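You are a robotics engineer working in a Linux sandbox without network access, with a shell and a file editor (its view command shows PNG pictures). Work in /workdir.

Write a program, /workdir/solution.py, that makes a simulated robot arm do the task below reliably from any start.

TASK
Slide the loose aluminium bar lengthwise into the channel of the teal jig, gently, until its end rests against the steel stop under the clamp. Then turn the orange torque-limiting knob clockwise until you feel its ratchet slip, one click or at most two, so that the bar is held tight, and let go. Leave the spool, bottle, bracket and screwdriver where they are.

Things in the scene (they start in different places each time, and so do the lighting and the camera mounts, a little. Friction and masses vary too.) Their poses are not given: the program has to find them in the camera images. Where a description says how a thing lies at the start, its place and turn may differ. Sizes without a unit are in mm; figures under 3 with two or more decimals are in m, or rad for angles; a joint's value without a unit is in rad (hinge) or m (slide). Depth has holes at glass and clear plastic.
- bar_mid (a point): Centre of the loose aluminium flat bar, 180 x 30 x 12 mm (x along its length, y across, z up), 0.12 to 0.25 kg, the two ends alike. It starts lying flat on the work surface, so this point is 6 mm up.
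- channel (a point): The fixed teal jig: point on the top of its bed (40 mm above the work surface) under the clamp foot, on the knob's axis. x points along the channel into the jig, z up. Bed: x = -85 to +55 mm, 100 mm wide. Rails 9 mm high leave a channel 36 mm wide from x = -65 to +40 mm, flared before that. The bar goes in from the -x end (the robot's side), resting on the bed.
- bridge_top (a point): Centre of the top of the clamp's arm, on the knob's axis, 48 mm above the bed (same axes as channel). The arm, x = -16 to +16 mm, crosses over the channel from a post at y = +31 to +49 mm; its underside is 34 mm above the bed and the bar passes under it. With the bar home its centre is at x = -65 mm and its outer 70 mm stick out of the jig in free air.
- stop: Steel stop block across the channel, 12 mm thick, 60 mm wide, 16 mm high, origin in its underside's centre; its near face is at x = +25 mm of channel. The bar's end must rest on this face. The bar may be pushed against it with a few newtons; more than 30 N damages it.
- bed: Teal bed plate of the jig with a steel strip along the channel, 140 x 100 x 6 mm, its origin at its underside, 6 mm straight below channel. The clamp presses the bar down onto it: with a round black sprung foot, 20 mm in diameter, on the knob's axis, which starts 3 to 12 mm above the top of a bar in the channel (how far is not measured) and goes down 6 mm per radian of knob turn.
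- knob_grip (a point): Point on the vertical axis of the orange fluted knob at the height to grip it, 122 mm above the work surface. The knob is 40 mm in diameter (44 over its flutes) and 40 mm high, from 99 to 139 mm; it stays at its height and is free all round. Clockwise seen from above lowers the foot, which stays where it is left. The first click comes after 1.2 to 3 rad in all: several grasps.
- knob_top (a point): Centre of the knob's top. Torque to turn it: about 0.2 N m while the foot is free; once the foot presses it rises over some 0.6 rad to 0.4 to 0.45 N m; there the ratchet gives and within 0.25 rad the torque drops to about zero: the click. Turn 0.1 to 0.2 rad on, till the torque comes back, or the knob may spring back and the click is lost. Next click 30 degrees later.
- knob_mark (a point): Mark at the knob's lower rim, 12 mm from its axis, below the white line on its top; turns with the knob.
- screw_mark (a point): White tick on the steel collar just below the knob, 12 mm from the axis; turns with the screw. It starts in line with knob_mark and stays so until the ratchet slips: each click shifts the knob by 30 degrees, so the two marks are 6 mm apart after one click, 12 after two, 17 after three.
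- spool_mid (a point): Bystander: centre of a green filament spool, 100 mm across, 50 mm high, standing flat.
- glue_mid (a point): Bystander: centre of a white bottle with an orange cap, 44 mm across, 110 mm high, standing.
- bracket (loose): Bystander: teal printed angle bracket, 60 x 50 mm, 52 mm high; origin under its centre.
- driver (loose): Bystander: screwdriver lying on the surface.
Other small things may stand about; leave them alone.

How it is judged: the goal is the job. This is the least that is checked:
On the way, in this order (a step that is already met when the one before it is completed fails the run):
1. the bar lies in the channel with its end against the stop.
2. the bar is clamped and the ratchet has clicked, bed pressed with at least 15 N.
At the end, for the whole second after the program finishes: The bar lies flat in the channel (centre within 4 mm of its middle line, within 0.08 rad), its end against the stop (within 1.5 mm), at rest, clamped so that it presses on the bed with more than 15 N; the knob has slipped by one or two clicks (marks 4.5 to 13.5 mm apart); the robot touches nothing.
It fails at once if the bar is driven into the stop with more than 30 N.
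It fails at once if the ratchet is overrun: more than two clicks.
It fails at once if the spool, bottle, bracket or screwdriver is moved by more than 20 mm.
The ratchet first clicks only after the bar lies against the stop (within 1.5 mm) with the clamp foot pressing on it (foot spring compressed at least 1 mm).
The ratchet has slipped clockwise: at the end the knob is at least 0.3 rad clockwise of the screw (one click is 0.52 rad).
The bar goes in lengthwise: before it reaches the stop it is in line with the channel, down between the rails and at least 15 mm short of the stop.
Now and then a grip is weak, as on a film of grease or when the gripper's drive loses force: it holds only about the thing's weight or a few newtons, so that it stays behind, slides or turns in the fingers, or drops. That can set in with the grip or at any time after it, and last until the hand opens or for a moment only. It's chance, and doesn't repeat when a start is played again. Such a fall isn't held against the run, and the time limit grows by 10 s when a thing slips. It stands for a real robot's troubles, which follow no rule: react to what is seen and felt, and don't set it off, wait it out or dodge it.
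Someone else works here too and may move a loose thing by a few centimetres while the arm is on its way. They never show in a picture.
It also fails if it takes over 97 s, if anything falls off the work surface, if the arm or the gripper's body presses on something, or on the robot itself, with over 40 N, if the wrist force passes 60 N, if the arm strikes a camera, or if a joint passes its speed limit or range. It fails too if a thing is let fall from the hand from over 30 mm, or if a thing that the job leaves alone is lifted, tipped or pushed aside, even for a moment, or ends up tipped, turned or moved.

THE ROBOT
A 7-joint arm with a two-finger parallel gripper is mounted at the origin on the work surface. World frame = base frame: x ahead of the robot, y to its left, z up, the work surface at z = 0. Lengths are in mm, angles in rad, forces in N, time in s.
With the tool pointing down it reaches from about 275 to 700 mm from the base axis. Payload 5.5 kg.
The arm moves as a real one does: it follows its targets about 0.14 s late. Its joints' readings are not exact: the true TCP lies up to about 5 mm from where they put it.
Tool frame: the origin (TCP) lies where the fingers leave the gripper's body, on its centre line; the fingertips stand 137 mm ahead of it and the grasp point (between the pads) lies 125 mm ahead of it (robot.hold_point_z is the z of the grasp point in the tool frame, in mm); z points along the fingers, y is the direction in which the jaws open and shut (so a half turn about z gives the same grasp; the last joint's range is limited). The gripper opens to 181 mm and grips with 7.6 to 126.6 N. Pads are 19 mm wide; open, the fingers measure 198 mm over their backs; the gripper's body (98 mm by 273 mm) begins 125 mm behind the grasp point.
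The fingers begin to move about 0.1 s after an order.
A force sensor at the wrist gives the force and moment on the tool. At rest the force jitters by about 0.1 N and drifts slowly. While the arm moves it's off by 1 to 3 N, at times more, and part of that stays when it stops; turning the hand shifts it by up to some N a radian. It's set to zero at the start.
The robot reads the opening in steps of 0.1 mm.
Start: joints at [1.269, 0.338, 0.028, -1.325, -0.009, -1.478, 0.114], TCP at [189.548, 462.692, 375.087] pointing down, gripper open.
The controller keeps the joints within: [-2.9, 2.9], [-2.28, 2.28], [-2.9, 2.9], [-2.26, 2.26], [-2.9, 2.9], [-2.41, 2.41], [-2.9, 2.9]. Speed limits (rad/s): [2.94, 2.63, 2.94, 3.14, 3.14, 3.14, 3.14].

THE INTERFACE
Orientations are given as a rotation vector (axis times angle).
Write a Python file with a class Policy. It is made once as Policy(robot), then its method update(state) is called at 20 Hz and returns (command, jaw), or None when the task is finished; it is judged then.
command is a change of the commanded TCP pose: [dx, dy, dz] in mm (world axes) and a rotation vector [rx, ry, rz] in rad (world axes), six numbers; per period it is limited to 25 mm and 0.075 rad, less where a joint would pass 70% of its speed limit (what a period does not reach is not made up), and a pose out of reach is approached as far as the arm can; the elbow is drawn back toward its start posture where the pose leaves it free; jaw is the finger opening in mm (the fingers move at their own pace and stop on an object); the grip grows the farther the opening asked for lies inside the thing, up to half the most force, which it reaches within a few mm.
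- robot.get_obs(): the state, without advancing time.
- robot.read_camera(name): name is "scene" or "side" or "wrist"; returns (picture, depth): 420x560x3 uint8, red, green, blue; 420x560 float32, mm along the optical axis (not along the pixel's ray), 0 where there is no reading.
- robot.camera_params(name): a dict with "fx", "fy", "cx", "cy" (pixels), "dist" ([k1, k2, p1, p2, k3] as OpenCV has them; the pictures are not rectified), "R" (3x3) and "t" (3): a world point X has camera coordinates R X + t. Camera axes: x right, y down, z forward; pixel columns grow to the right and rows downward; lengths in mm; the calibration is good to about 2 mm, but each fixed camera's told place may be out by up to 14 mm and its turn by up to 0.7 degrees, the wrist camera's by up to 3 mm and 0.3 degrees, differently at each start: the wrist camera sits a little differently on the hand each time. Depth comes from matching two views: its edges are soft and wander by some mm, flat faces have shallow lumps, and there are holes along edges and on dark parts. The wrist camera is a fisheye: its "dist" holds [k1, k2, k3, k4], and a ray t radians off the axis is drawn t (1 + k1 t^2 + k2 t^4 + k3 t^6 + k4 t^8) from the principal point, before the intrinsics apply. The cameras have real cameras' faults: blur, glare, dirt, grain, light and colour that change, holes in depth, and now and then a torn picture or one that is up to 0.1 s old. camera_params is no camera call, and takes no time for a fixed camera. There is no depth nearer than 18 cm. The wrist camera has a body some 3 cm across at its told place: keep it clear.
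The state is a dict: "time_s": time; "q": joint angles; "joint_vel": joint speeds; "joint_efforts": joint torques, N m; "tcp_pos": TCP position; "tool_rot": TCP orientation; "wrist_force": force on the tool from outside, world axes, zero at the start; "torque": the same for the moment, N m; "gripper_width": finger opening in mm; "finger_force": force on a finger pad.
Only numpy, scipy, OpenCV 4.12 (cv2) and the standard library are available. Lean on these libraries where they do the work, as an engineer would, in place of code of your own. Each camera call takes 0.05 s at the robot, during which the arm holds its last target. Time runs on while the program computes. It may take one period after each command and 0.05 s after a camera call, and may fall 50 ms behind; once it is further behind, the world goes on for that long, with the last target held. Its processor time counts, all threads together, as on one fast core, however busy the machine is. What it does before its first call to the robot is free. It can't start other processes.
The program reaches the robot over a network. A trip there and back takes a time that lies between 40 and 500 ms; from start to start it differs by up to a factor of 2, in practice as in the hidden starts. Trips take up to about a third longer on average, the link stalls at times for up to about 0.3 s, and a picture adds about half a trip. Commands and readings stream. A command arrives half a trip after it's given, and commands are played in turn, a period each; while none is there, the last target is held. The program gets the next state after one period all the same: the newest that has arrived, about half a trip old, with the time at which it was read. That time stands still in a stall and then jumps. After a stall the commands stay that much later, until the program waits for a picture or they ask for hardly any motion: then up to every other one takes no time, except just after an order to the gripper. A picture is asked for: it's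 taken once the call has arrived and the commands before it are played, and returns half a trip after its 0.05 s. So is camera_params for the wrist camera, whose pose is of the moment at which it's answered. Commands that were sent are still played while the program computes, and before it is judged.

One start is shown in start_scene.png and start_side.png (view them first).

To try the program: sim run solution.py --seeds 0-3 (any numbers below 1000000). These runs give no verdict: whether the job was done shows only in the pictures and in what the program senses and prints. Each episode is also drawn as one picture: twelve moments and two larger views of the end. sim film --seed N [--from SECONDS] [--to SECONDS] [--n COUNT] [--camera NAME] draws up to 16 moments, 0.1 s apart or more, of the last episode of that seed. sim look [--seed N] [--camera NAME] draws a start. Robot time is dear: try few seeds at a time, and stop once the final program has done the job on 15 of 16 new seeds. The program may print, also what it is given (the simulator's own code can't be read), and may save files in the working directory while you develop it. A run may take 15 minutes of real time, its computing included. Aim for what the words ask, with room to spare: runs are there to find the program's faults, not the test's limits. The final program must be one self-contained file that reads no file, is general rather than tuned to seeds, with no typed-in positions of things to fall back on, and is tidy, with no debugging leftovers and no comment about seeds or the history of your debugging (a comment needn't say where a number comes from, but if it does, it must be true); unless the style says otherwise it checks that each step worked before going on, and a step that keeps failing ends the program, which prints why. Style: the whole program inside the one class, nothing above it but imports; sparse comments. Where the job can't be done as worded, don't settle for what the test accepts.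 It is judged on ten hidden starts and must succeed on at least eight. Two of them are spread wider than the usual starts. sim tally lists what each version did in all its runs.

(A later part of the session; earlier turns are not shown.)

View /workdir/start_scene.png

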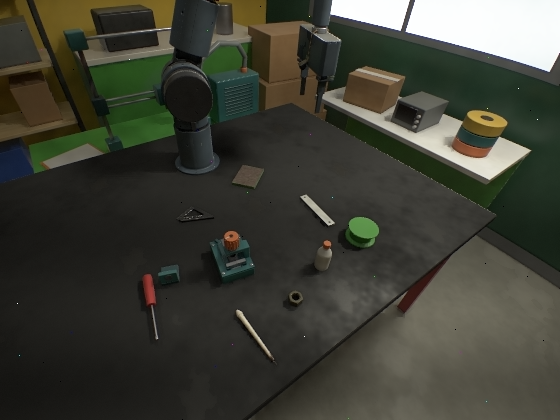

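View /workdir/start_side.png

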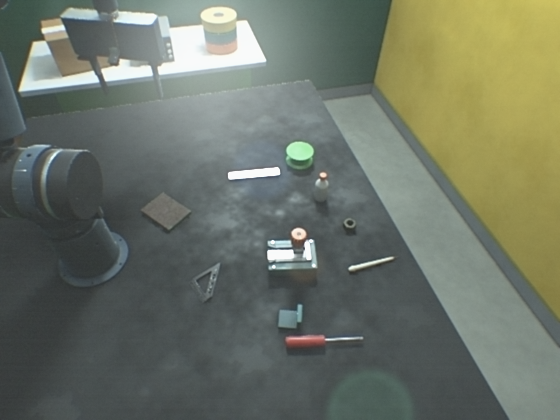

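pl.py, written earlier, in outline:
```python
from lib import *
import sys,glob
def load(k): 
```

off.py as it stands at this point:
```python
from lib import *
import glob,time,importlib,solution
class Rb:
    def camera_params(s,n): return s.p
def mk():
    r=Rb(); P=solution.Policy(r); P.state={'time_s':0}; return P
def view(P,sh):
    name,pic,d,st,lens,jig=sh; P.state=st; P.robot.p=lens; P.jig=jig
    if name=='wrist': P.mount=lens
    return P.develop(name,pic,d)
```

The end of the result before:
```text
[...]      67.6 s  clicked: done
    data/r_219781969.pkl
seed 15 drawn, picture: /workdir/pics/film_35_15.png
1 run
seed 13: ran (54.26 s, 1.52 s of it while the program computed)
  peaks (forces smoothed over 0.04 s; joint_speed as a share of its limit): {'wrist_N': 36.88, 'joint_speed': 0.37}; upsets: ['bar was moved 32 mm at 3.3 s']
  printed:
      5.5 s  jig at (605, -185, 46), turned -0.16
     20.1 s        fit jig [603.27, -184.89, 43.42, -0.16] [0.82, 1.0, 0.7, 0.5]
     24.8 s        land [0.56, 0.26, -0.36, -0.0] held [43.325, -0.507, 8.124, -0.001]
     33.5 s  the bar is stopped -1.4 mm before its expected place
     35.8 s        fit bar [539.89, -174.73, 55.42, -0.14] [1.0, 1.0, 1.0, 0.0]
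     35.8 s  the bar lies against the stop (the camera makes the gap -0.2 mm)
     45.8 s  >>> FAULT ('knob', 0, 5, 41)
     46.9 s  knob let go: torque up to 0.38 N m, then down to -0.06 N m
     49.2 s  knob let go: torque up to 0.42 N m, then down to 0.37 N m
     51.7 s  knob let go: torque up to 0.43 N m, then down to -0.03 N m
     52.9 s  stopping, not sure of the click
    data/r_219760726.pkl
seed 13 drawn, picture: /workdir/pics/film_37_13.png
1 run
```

```bash
cd /workdir; python3 pl.py data/r_219781969.pkl 10 14.5 a.png; python3 pl.py data/r_219821428.pkl 35 57 b.png; python3 pl.py data/r_219760726.pkl 45 52.5 c.png; python3 - <<'E'
import cv2,numpy as np
f=lambda n:(lambda i:np.vstack([i[:600],i[1200:]]))(cv2.imread(n))
cv2.imwrite('m.png',np.vstack([f('a.png'),f('b.png')]))
E
cat of_14.txt | sed -n 14,40p; head -12 of_15.txt
```

View /workdir/m.png

View /workdir/c.png

```text
     20.6 s        fit bar [376.96, -108.0, 49.32, 0.18] [0.92, 0.85, 0.4, 1.0]
     21.1 s        line True dz -22.2 slope -0.476
     21.1 s        fit bar [375.54, -107.99, 48.96, 0.17] [0.96, 0.85, 0.4, 1.0]
     21.1 s  the bar has slipped in the fingers: setting it down
     31.8 s        fit jig [569.76, -70.18, 42.5, 0.18] [0.45, 0.59, 0.6, 0.1]
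     31.8 s        line True dz 2.1 slope -0.006
     31.8 s        fit bar [619.72, 229.13, 14.15, 0.57] [1.0, 1.0, 1.0, 1.0]
     33.6 s        line True dz 2.4 slope -0.003
     33.6 s        fit bar [620.95, 229.9, 14.34, 0.57] [1.0, 1.0, 1.0, 1.0]
     38.5 s        line True dz -4.4 slope -0.090
     38.5 s        fit bar [620.29, 230.25, 66.24, 0.57] [0.75, 0.89, 0.6, 1.0]
     39.0 s        line True dz -4.4 slope -0.089
     39.0 s        fit bar [620.5, 230.0, 66.34, 0.57] [0.75, 0.89, 0.6, 1.0]
     39.0 s  the bar has slipped in the fingers: setting it down
     43.6 s        fit jig [563.42, -74.89, 42.5, 0.19] [0.27, 0.41, 0.4, 0.6]
     43.6 s        line True dz 2.5 slope -0.002
     43.6 s        fit bar [619.15, 228.59, 14.19, 0.58] [1.0, 1.0, 1.0, 1.0]
     45.5 s        line True dz 2.3 slope -0.006
     45.5 s        fit bar [620.08, 228.91, 14.3, 0.57] [1.0, 1.0, 1.0, 1.0]
     50.3 s        line True dz -0.4 slope -0.009
     50.3 s        fit bar [619.72, 229.55, 70.29, 0.57] [0.82, 0.93, 1.0, 1.0]
     56.2 s        line True dz -14.4 slope -0.272
     56.2 s        fit bar [378.47, -107.17, 55.8, 0.16] [0.81, 0.85, 0.0, 1.0]
     56.8 s        line True dz -14.3 slope -0.271
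     56.8 s        fit bar [378.57, -107.47, 56.89, 0.16] [0.85, 0.81, 0.2, 1.0]
     56.8 s  the bar has slipped in the fingers: setting it down
     67.3 s        fit jig [567.2, -71.39, 42.5, 0.15] [0.36, 0.45, 0.4, 0.4]
seed 15: ran (68.96 s, 1.47 s of it while the program computed)
  peaks (forces smoothed over 0.04 s; joint_speed as a share of its limit): {'wrist_N': 10.36, 'joint_speed': 0.37}
  printed:
      5.0 s        fit jig [577.72, -117.83, 44.43, -0.28] [1.0, 1.0, 1.0, 1.0]
      5.0 s  jig at (578, -118, 44), turned -0.28
      7.3 s        line True dz 3.4 slope 0.002
      7.3 s        fit bar [455.13, 183.75, 15.35, -0.2] [1.0, 1.0, 1.0, 1.0]
      9.2 s        line True dz 3.4 slope -0.005
      9.2 s        fit bar [455.9, 183.31, 15.38, -0.2] [1.0, 0.96, 1.0, 1.0]
     13.8 s  the bar has dropped
     15.8 s        fit jig [577.2, -117.43, 44.43, -0.28] [0.91, 0.45, 0.7, 0.9]
     15.8 s        line True dz 3.5 slope -0.005
```

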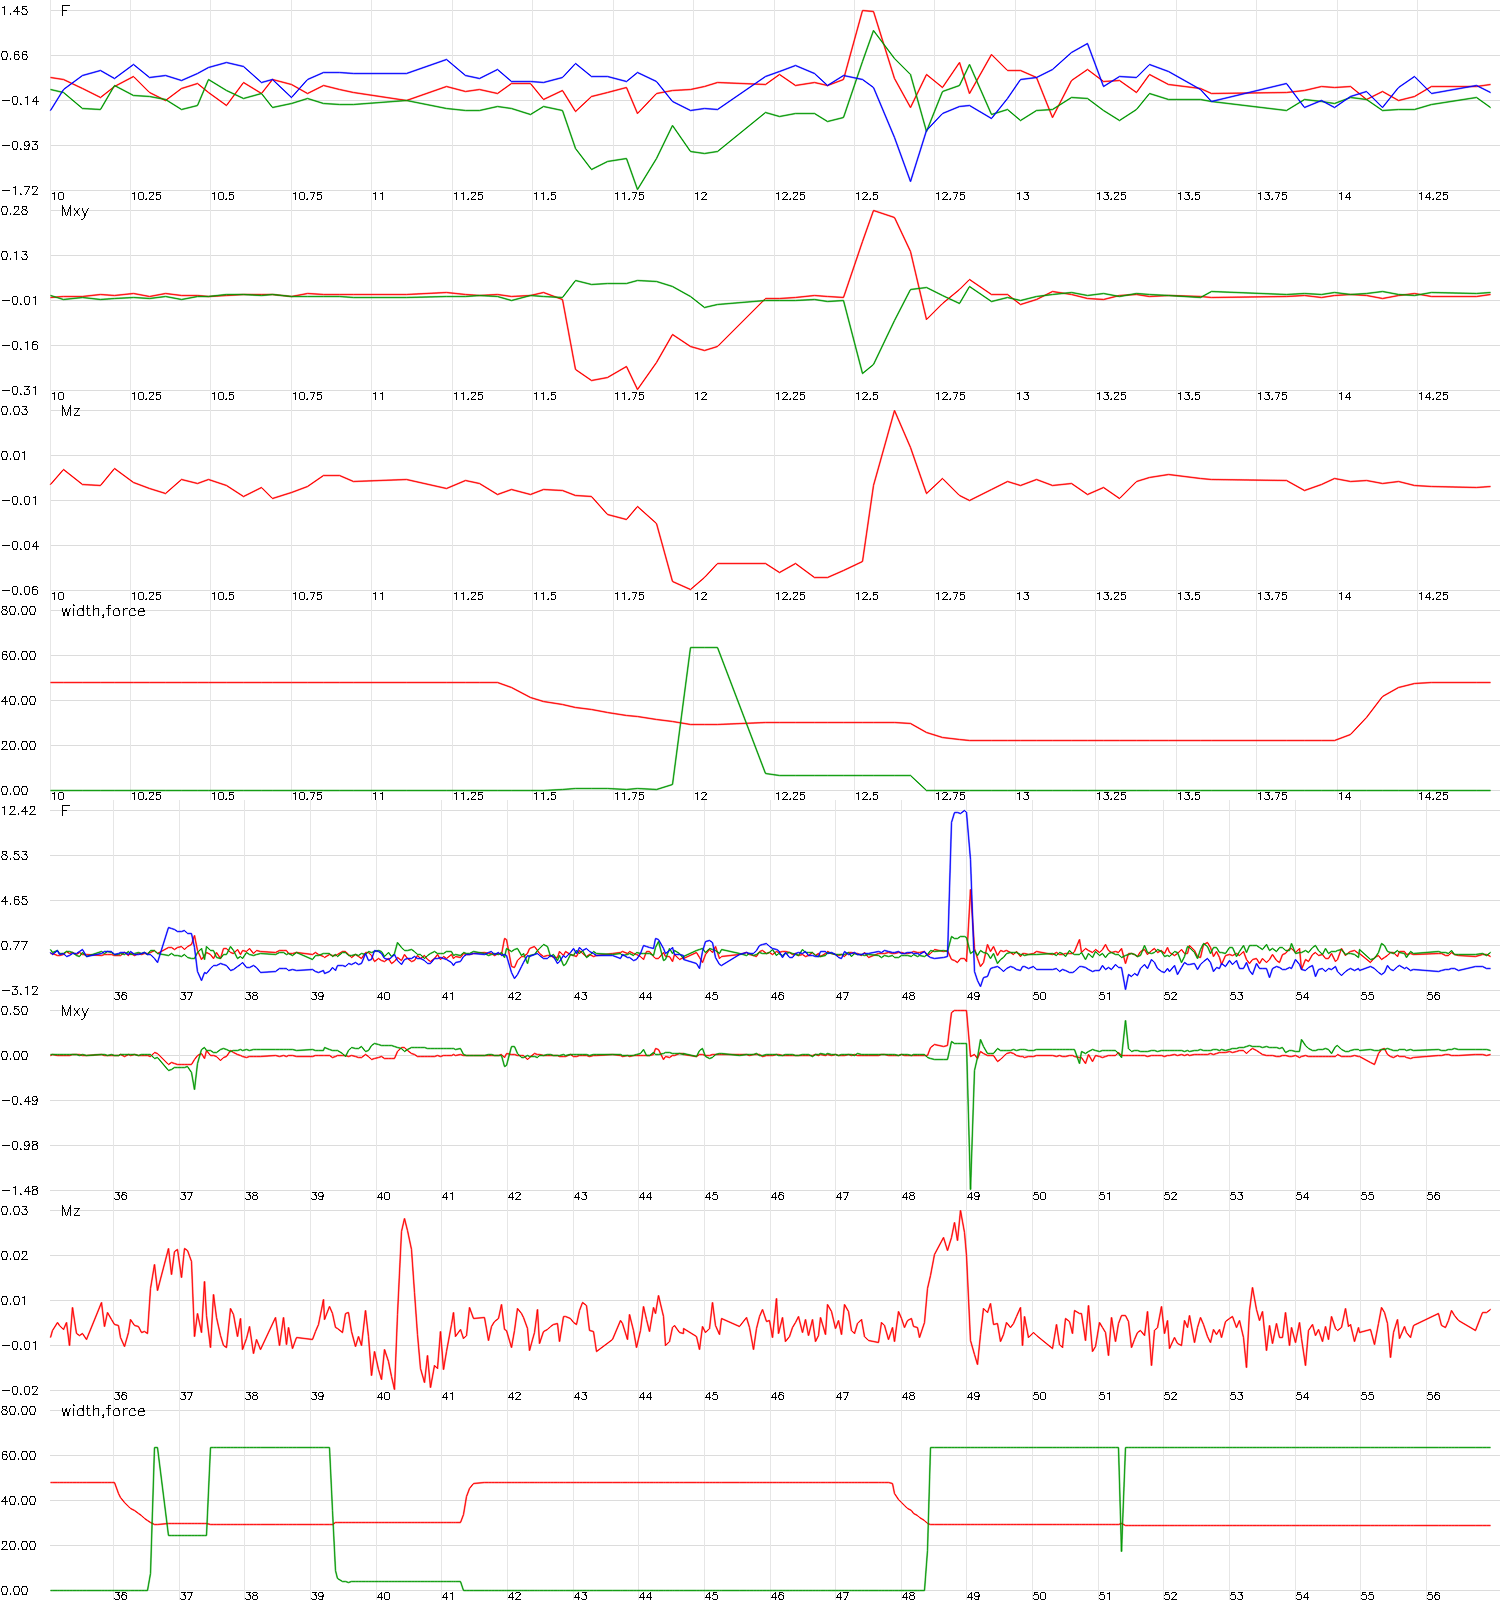

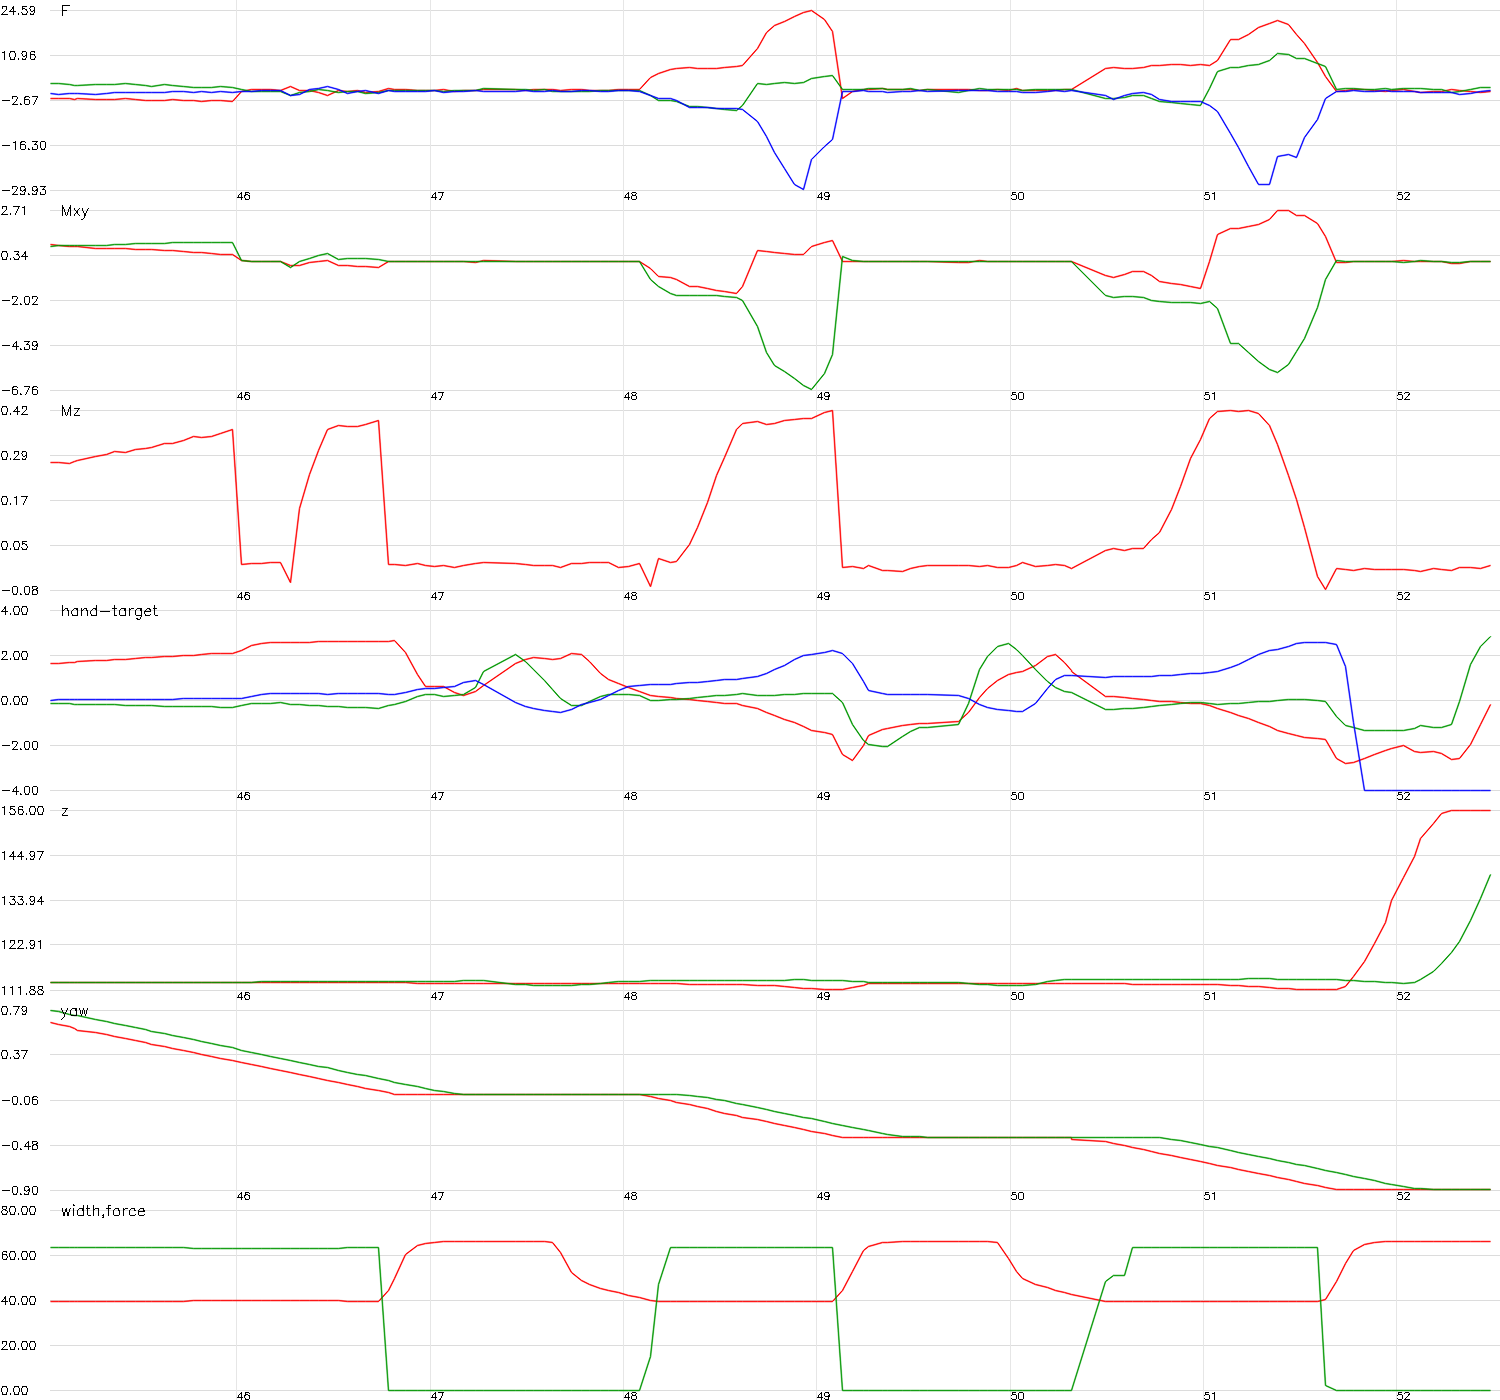

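```bash
cd /workdir; sed -n 8,26p of_10.txt; python3 - <<'E'
from pl import *
from off import *
log,sh,said=load('data/r_219783172.pkl')
for l in log[::2]:
    if 21.5<l[0]['time_s']<25: print('%.2f'%l[0]['time_s'],l[4],l[1],l[3])
S=[s for s in sh if 18<s[3]['time_s']<23]
T=[]
for s in S:
    P=mk(); v=view(P,s); g=P.grid([400,-90],120,.5,6.); im=cv2.cvtColor(v.sample(v.grey,g).astype(np.uint8),cv2.COLOR_GRAY2BGR)
    H=np.zeros_like(im); c=hcol(v.cloud[:,2:3],-4,16)[:,0]
    for x,k in zip(v.cloud,c):
        i,j=int((x[1]+210)*2),int((x[0]-280)*2)
        if 0<=i<480 and 0<=j<480: H[i:i+3,j:j+3]=k
    T.append(np.hstack([im,H]))
cv2.imwrite('m.png',np.vstack(T))
E
```

View /workdir/m.png

```text
     10.2 s        line True dz 0.6 slope -0.003
     10.2 s        fit bar [448.49, 57.15, 12.66, 0.0] [1.0, 1.0, 1.0, 1.0]
     15.2 s        line True dz -0.4 slope -0.007
     15.2 s        fit bar [448.84, 58.9, 70.99, -0.02] [0.79, 0.93, 1.0, 1.0]
     16.4 s  >>> FAULT ('carry', 25, 2, 30.4)
     17.5 s  the bar has dropped
     19.7 s        fit jig [588.25, -195.27, 43.01, -0.22] [1.0, 0.95, 0.1, 0.4]
     19.7 s        line True dz 0.8 slope -0.002
     19.7 s        fit bar [411.63, -90.73, 12.79, -0.18] [1.0, 1.0, 1.0, 1.0]
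     21.7 s        line True dz 0.4 slope -0.007
     21.7 s        fit bar [411.25, -90.94, 12.57, -0.17] [1.0, 1.0, 1.0, 1.0]
     23.8 s  touched something on the way down
     25.2 s  the bar lies awkwardly: moving it to where it was
     33.4 s        fit jig [588.67, -194.66, 43.01, -0.21] [0.91, 0.59, 0.8, 0.7]
     33.4 s        line True dz 1.1 slope -0.005
     33.4 s        fit bar [439.74, 60.28, 12.97, -0.01] [1.0, 1.0, 1.0, 1.0]
     35.6 s        line True dz 0.5 slope -0.001
     35.6 s        fit bar [440.34, 60.31, 12.63, -0.0] [1.0, 1.0, 1.0, 1.0]
     40.5 s        line True dz -0.4 slope -0.009
21.83 [ 0.07  -0.031 -0.038 -0.003  0.009  0.002] [376.618 -87.494  24.156  -0.177] [377.414 -87.11   26.774  -0.177]
21.94 [ 0.178  0.012  0.042 -0.005  0.018  0.005] [376.52  -87.593  20.259  -0.176] [377.09  -87.092  26.401  -0.177]
22.02 [ 0.226  0.023 -0.118  0.003  0.015  0.   ] [376.403 -87.711  15.607  -0.174] [377.104 -87.116  26.075  -0.177]
22.13 [ 0.288 -0.044  0.355  0.002  0.009  0.006] [376.304 -87.81   11.709  -0.173] [377.241 -87.374  24.349  -0.177]
22.24 [ 0.063 -0.094  0.456 -0.02   0.013  0.002] [376.263 -87.852  10.075  -0.172] [376.922 -87.84   20.516  -0.176]
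22.34 [ 0.351  0.045  0.396 -0.007  0.007  0.004] [376.263 -87.852   9.946  -0.172] [376.353 -87.661  15.807  -0.175]
22.43 [ 0.315  0.201 -0.302 -0.003  0.012 -0.   ] [376.263 -87.852   9.593  -0.172] [375.835 -87.541  12.175  -0.173]
22.53 [ 0.061  0.067 -0.038 -0.016  0.023  0.004] [376.263 -87.852   9.063  -0.172] [375.634 -87.593  10.35   -0.173]
22.64 [ 0.446 -0.125  0.183 -0.005  0.005  0.002] [376.263 -87.852   8.402  -0.172] [376.269 -87.566  10.158  -0.173]
22.74 [ 0.379 -0.053  0.133  0.003  0.011  0.004] [376.263 -87.852   7.658  -0.172] [376.674 -87.514  10.069  -0.172]
22.84 [-0.058  0.022 -0.018 -0.004  0.009 -0.001] [376.263 -87.852   6.879  -0.172] [376.874 -87.454   9.749  -0.172]
22.93 [ 0.023  0.011  1.536 -0.031 -0.033  0.001] [376.263 -87.852   6.112  -0.172] [376.79  -87.424   9.032  -0.172]
23.04 [ 0.463  0.154  6.9   -0.201 -0.058  0.011] [376.36  -87.786   6.146  -0.172] [376.848 -87.458   8.141  -0.172]
23.13 [ 0.39   0.056 11.248 -0.351 -0.005  0.015] [376.555 -87.655   6.944  -0.172] [377.02  -87.498   7.496  -0.172]
23.22 [ 0.355  0.066  0.03   0.004 -0.032  0.004] [376.75  -87.524   7.742  -0.172] [377.1   -87.414   6.893  -0.172]
23.34 [ 1.014  0.012  0.843  0.025 -0.195  0.024] [376.848 -87.458   8.141  -0.172] [376.6   -87.276   6.414  -0.172]
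23.44 [ 0.647  0.338  0.702  0.025 -0.192  0.026] [376.848 -87.458   8.141  -0.172] [376.591 -87.275   6.411  -0.172]
23.54 [ 1.382  0.196  0.877  0.051 -0.254  0.02 ] [376.848 -87.458   8.141  -0.172] [376.446 -87.244   6.414  -0.172]
23.75 [ 0.791  0.201  0.052 -0.04  -0.093  0.019] [376.848 -87.458   8.415  -0.172] [374.571 -86.438   6.415  -0.171]
23.83 [ 0.379  0.558 -0.377  0.078 -0.07   0.011] [376.848 -87.458   8.415  -0.172] [374.194 -86.544   6.505  -0.171]
23.95 [ 0.218 -0.098 -0.548  0.016 -0.037  0.012] [376.848 -87.458   8.415  -0.172] [373.752 -86.859   6.677  -0.171]
24.04 [ 0.105 -0.194 -0.16   0.005 -0.     0.005] [376.848 -87.458   8.415  -0.172] [374.876 -86.963   7.498  -0.171]
24.28 [ 0.315 -0.028 -0.128 -0.     0.005 -0.   ] [376.848 -87.458   8.415  -0.172] [376.619 -87.192   8.671  -0.171]
24.38 [ 0.218 -0.063 -0.09   0.001  0.003  0.001] [376.848 -87.458   8.415  -0.172] [376.749 -87.254   8.742  -0.171]
24.48 [ 0.17   0.145 -0.231 -0.     0.001 -0.003] [376.848 -87.458   8.415  -0.172] [376.867 -87.285   8.797  -0.171]
24.58 [ 0.088  0.14  -0.177  0.004  0.001  0.002] [376.848 -87.458   8.415  -0.172] [376.942 -87.339   8.851  -0.171]
24.68 [ 0.102  0.083 -0.196  0.009  0.004 -0.001] [376.848 -87.458   8.415  -0.172] [377.005 -87.17    8.867  -0.172]
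24.77 [ 0.126  0.332 -0.099  0.     0.004 -0.004] [376.848 -87.458   8.415  -0.172] [377.05  -87.135   8.891  -0.172]
24.88 [-0.058  0.198  0.053 -0.006  0.001 -0.001] [376.848 -87.458   8.415  -0.172] [377.094 -87.161   8.927  -0.172]
24.98 [ 0.111 -0.004 -0.616 -0.044  0.017 -0.024] [376.848 -87.458   8.415  -0.172] [377.09  -87.221   8.951  -0.172]
```

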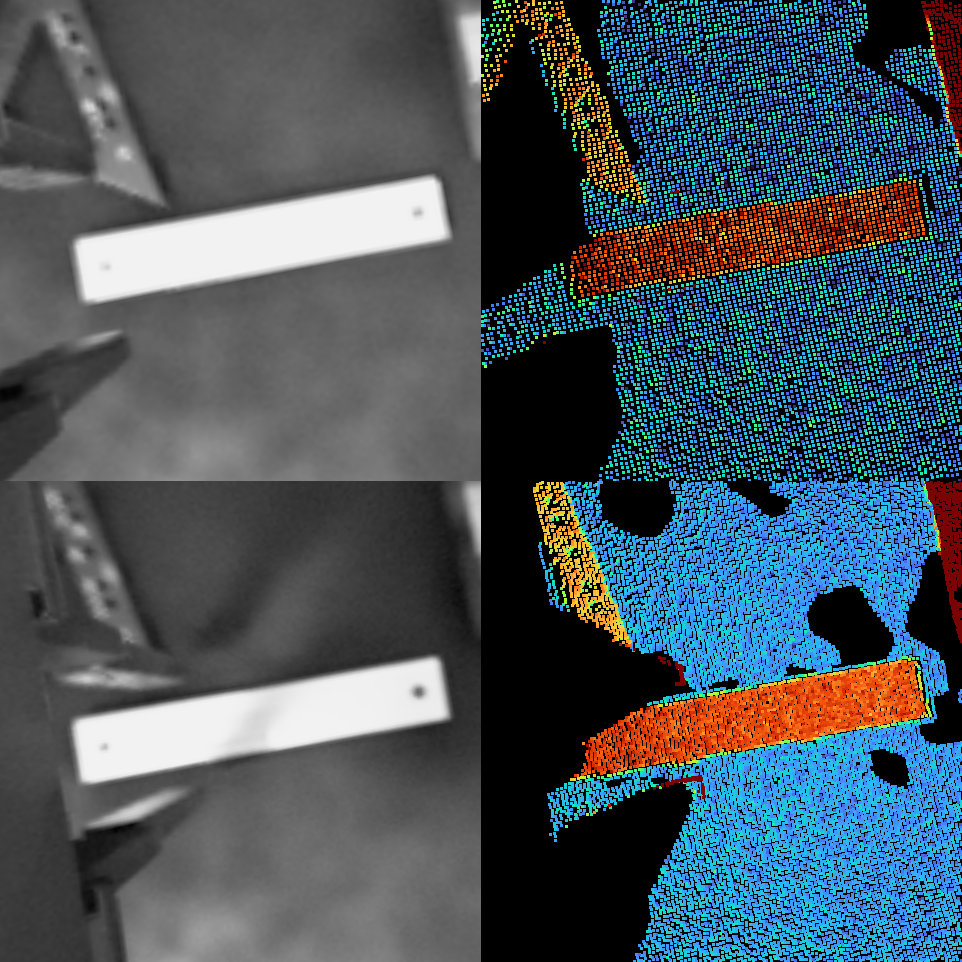

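```bash
cd /workdir; python3 - <<'E'
from pl import *
log,sh,said=load('data/r_219783172.pkl')
F=np.array([np.linalg.norm(l[4][:3]) for l in log]); i=F.argmax()
for l in log[i-22:i+14]: print('%.2f'%l[0]['time_s'],l[4],l[1],l[3],l[2],l[0]['gripper_width'],round(l[0]['finger_force']))
E
```

```text
29.53 [ 0.462 -0.017 -1.687 -0.004  0.078  0.003] [405.485  57.064  25.843   0.002] [406.46   57.497  49.377   0.002] 28.625999999999998 29.158 23
29.58 [ 0.12  -0.251 -1.653 -0.003  0.072  0.008] [405.485  57.064  23.54    0.002] [406.315  57.475  46.958   0.002] 28.625999999999998 29.158 23
29.64 [ 0.127 -0.048 -1.971 -0.006  0.071 -0.005] [405.485  57.064  21.317   0.002] [406.159  57.444  44.086   0.002] 28.625999999999998 29.158 23
29.68 [-0.064  0.267 -1.694  0.001  0.066  0.004] [405.485  57.064  19.188   0.002] [406.061  57.425  42.012   0.002] 28.625999999999998 29.158 23
29.74 [ 0.092 -0.148 -1.667 -0.006  0.079  0.009] [405.485  57.064  17.169   0.002] [405.934  57.396  39.085   0.002] 28.625999999999998 29.158 23
29.78 [-0.261  0.012 -1.332 -0.017  0.069 -0.   ] [405.485  57.064  15.273   0.002] [405.868  57.377  36.994   0.002] 28.625999999999998 29.158 23
29.83 [-0.054 -0.065 -1.358  0.     0.07   0.003] [405.485  57.064  13.514   0.002] [405.805  57.361  34.499   0.002] 28.625999999999998 29.158 23
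29.88 [ 0.076  0.174 -1.413 -0.005  0.073  0.   ] [405.485  57.064  11.909   0.002] [405.76   57.35   32.431   0.002] 28.625999999999998 29.158 23
29.94 [ 0.066  0.225 -1.364 -0.008  0.074 -0.002] [405.485  57.064  10.47    0.002] [405.71   57.341  29.183   0.002] 28.625999999999998 29.158 23
29.99 [-0.046 -0.085 -1.221 -0.004  0.076 -0.002] [405.485  57.064   9.213   0.002] [405.676  57.335  26.802   0.002] 28.625999999999998 29.158 23
30.04 [-0.211 -0.126 -1.061 -0.011  0.06   0.004] [405.485  57.064   8.151   0.002] [405.656  57.327  24.49    0.002] 28.625999999999998 29.158 23
30.07 [ 0.214 -0.159 -1.542 -0.005  0.068  0.004] [405.485  57.064   7.301   0.002] [405.64   57.326  22.989   0.002] 28.625999999999998 29.158 23
30.14 [ 0.472  0.146 -1.812 -0.002  0.07   0.   ] [405.485  57.064   6.675   0.002] [405.614  57.316  20.109   0.002] 28.625999999999998 29.158 23
30.19 [ 0.853  0.351 -2.024 -0.01   0.075 -0.002] [405.485  57.064   6.289   0.002] [405.601  57.311  18.077   0.002] 28.625999999999998 29.158 23
30.24 [ 0.536 -0.018 -1.847 -0.004  0.072  0.002] [405.485  57.064   6.157   0.002] [405.59   57.311  16.167   0.002] 28.625999999999998 29.158 23
30.27 [ 0.08   0.022 -1.722 -0.     0.078  0.014] [405.485  57.064   6.157   0.002] [405.581  57.307  15.259   0.002] 48.0 29.158 23
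30.32 [ 0.362  0.123 -1.426 -0.005  0.07   0.   ] [405.485  57.064   6.157   0.002] [405.568  57.304  13.554   0.002] 48.0 29.158 23
30.38 [ 0.172 -0.143 -1.768 -0.005  0.061 -0.002] [405.485  57.064   6.157   0.002] [405.558  57.298  11.532   0.002] 48.0 29.158 23
30.42 [-0.242  0.244 -1.709 -0.012  0.082 -0.001] [405.485  57.064   6.157   0.002] [405.55   57.298  10.638   0.002] 48.0 29.158 23
30.49 [-1.192  1.438 10.472  0.369  0.246 -0.001] [405.485  57.064   6.157   0.002] [405.526  57.287   8.938   0.002] 48.0 29.158 23
30.54 [-4.754  4.207 47.046  1.134  1.43  -0.03 ] [405.485  57.064   6.157   0.002] [405.589  57.266   8.427   0.002] 48.0 29.158 26
30.58 [-6.222  3.254 47.438  0.991  1.847 -0.003] [405.485  57.064   6.157   0.002] [405.709  57.273   8.206   0.002] 48.0 29.28 27
30.63 [-9.253  4.093 58.485  1.213  2.619 -0.002] [405.485  57.064   6.157   0.002] [405.746  57.27    8.095   0.002] 48.0 29.28 27
30.69 [-1.599  0.147 -1.462 -0.027  0.192  0.003] [405.485  57.064   6.157   0.002] [406.056  57.355   7.803   0.002] 48.0 30.866 0
31.01 [ 0.007  0.253  0.196 -0.01   0.015  0.002] [405.485  57.064   6.759   0.002] [405.257  57.164   6.356   0.002] 48.0 47.946 0
31.08 [ 0.069  0.374  0.033 -0.012  0.008  0.   ] [405.485  57.064   8.502   0.002] [405.109  57.126   6.338   0.002] 48.0 47.946 0
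31.12 [ 0.109  0.25   0.277 -0.011  0.012 -0.002] [405.485  57.064  11.296   0.002] [405.057  57.102   6.327   0.002] 48.0 47.946 0
31.18 [ 0.093  0.227  0.093 -0.008  0.016 -0.002] [405.485  57.064  15.049   0.002] [404.983  57.064   6.304   0.002] 48.0 47.946 0
31.23 [ 0.242  0.185  0.093 -0.012  0.002 -0.   ] [405.485  57.064  19.67    0.002] [404.962  57.078   6.31    0.002] 48.0 47.946 0
31.28 [ 0.105  0.184  0.094 -0.008  0.009 -0.001] [405.485  57.064  25.067   0.002] [404.935  57.05    6.339   0.002] 48.0 47.946 0
31.33 [ 1.222  0.465  0.181  0.016 -0.108  0.005] [405.485  57.064  31.15    0.002] [403.999  56.734   6.404   0.002] 48.0 47.946 0
31.38 [ 0.051  0.263 -1.346 -0.02   0.089  0.006] [405.485  57.064  37.826   0.002] [401.476  56.094   6.797   0.002] 48.0 47.946 0
31.43 [-0.634 -0.161 -1.564 -0.032  0.099  0.008] [405.485  57.064  45.005   0.002] [399.292  55.685   9.323   0.002] 48.0 47.946 0
31.48 [-0.762 -0.064 -0.457 -0.013  0.051 -0.008] [405.485  57.064  52.595   0.002] [399.591  56.004  12.752   0.002] 48.0 47.946 0
31.52 [-0.246 -0.595 -0.608  0.003 -0.029 -0.005] [405.485  57.064  60.505   0.002] [400.918  56.679  17.048   0.002] 48.0 47.946 0
31.57 [ 0.426 -0.531 -0.766  0.002 -0.054 -0.006] [405.485  57.064  68.643   0.002] [402.593  57.75   23.884   0.002] 48.0 47.946 0
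```

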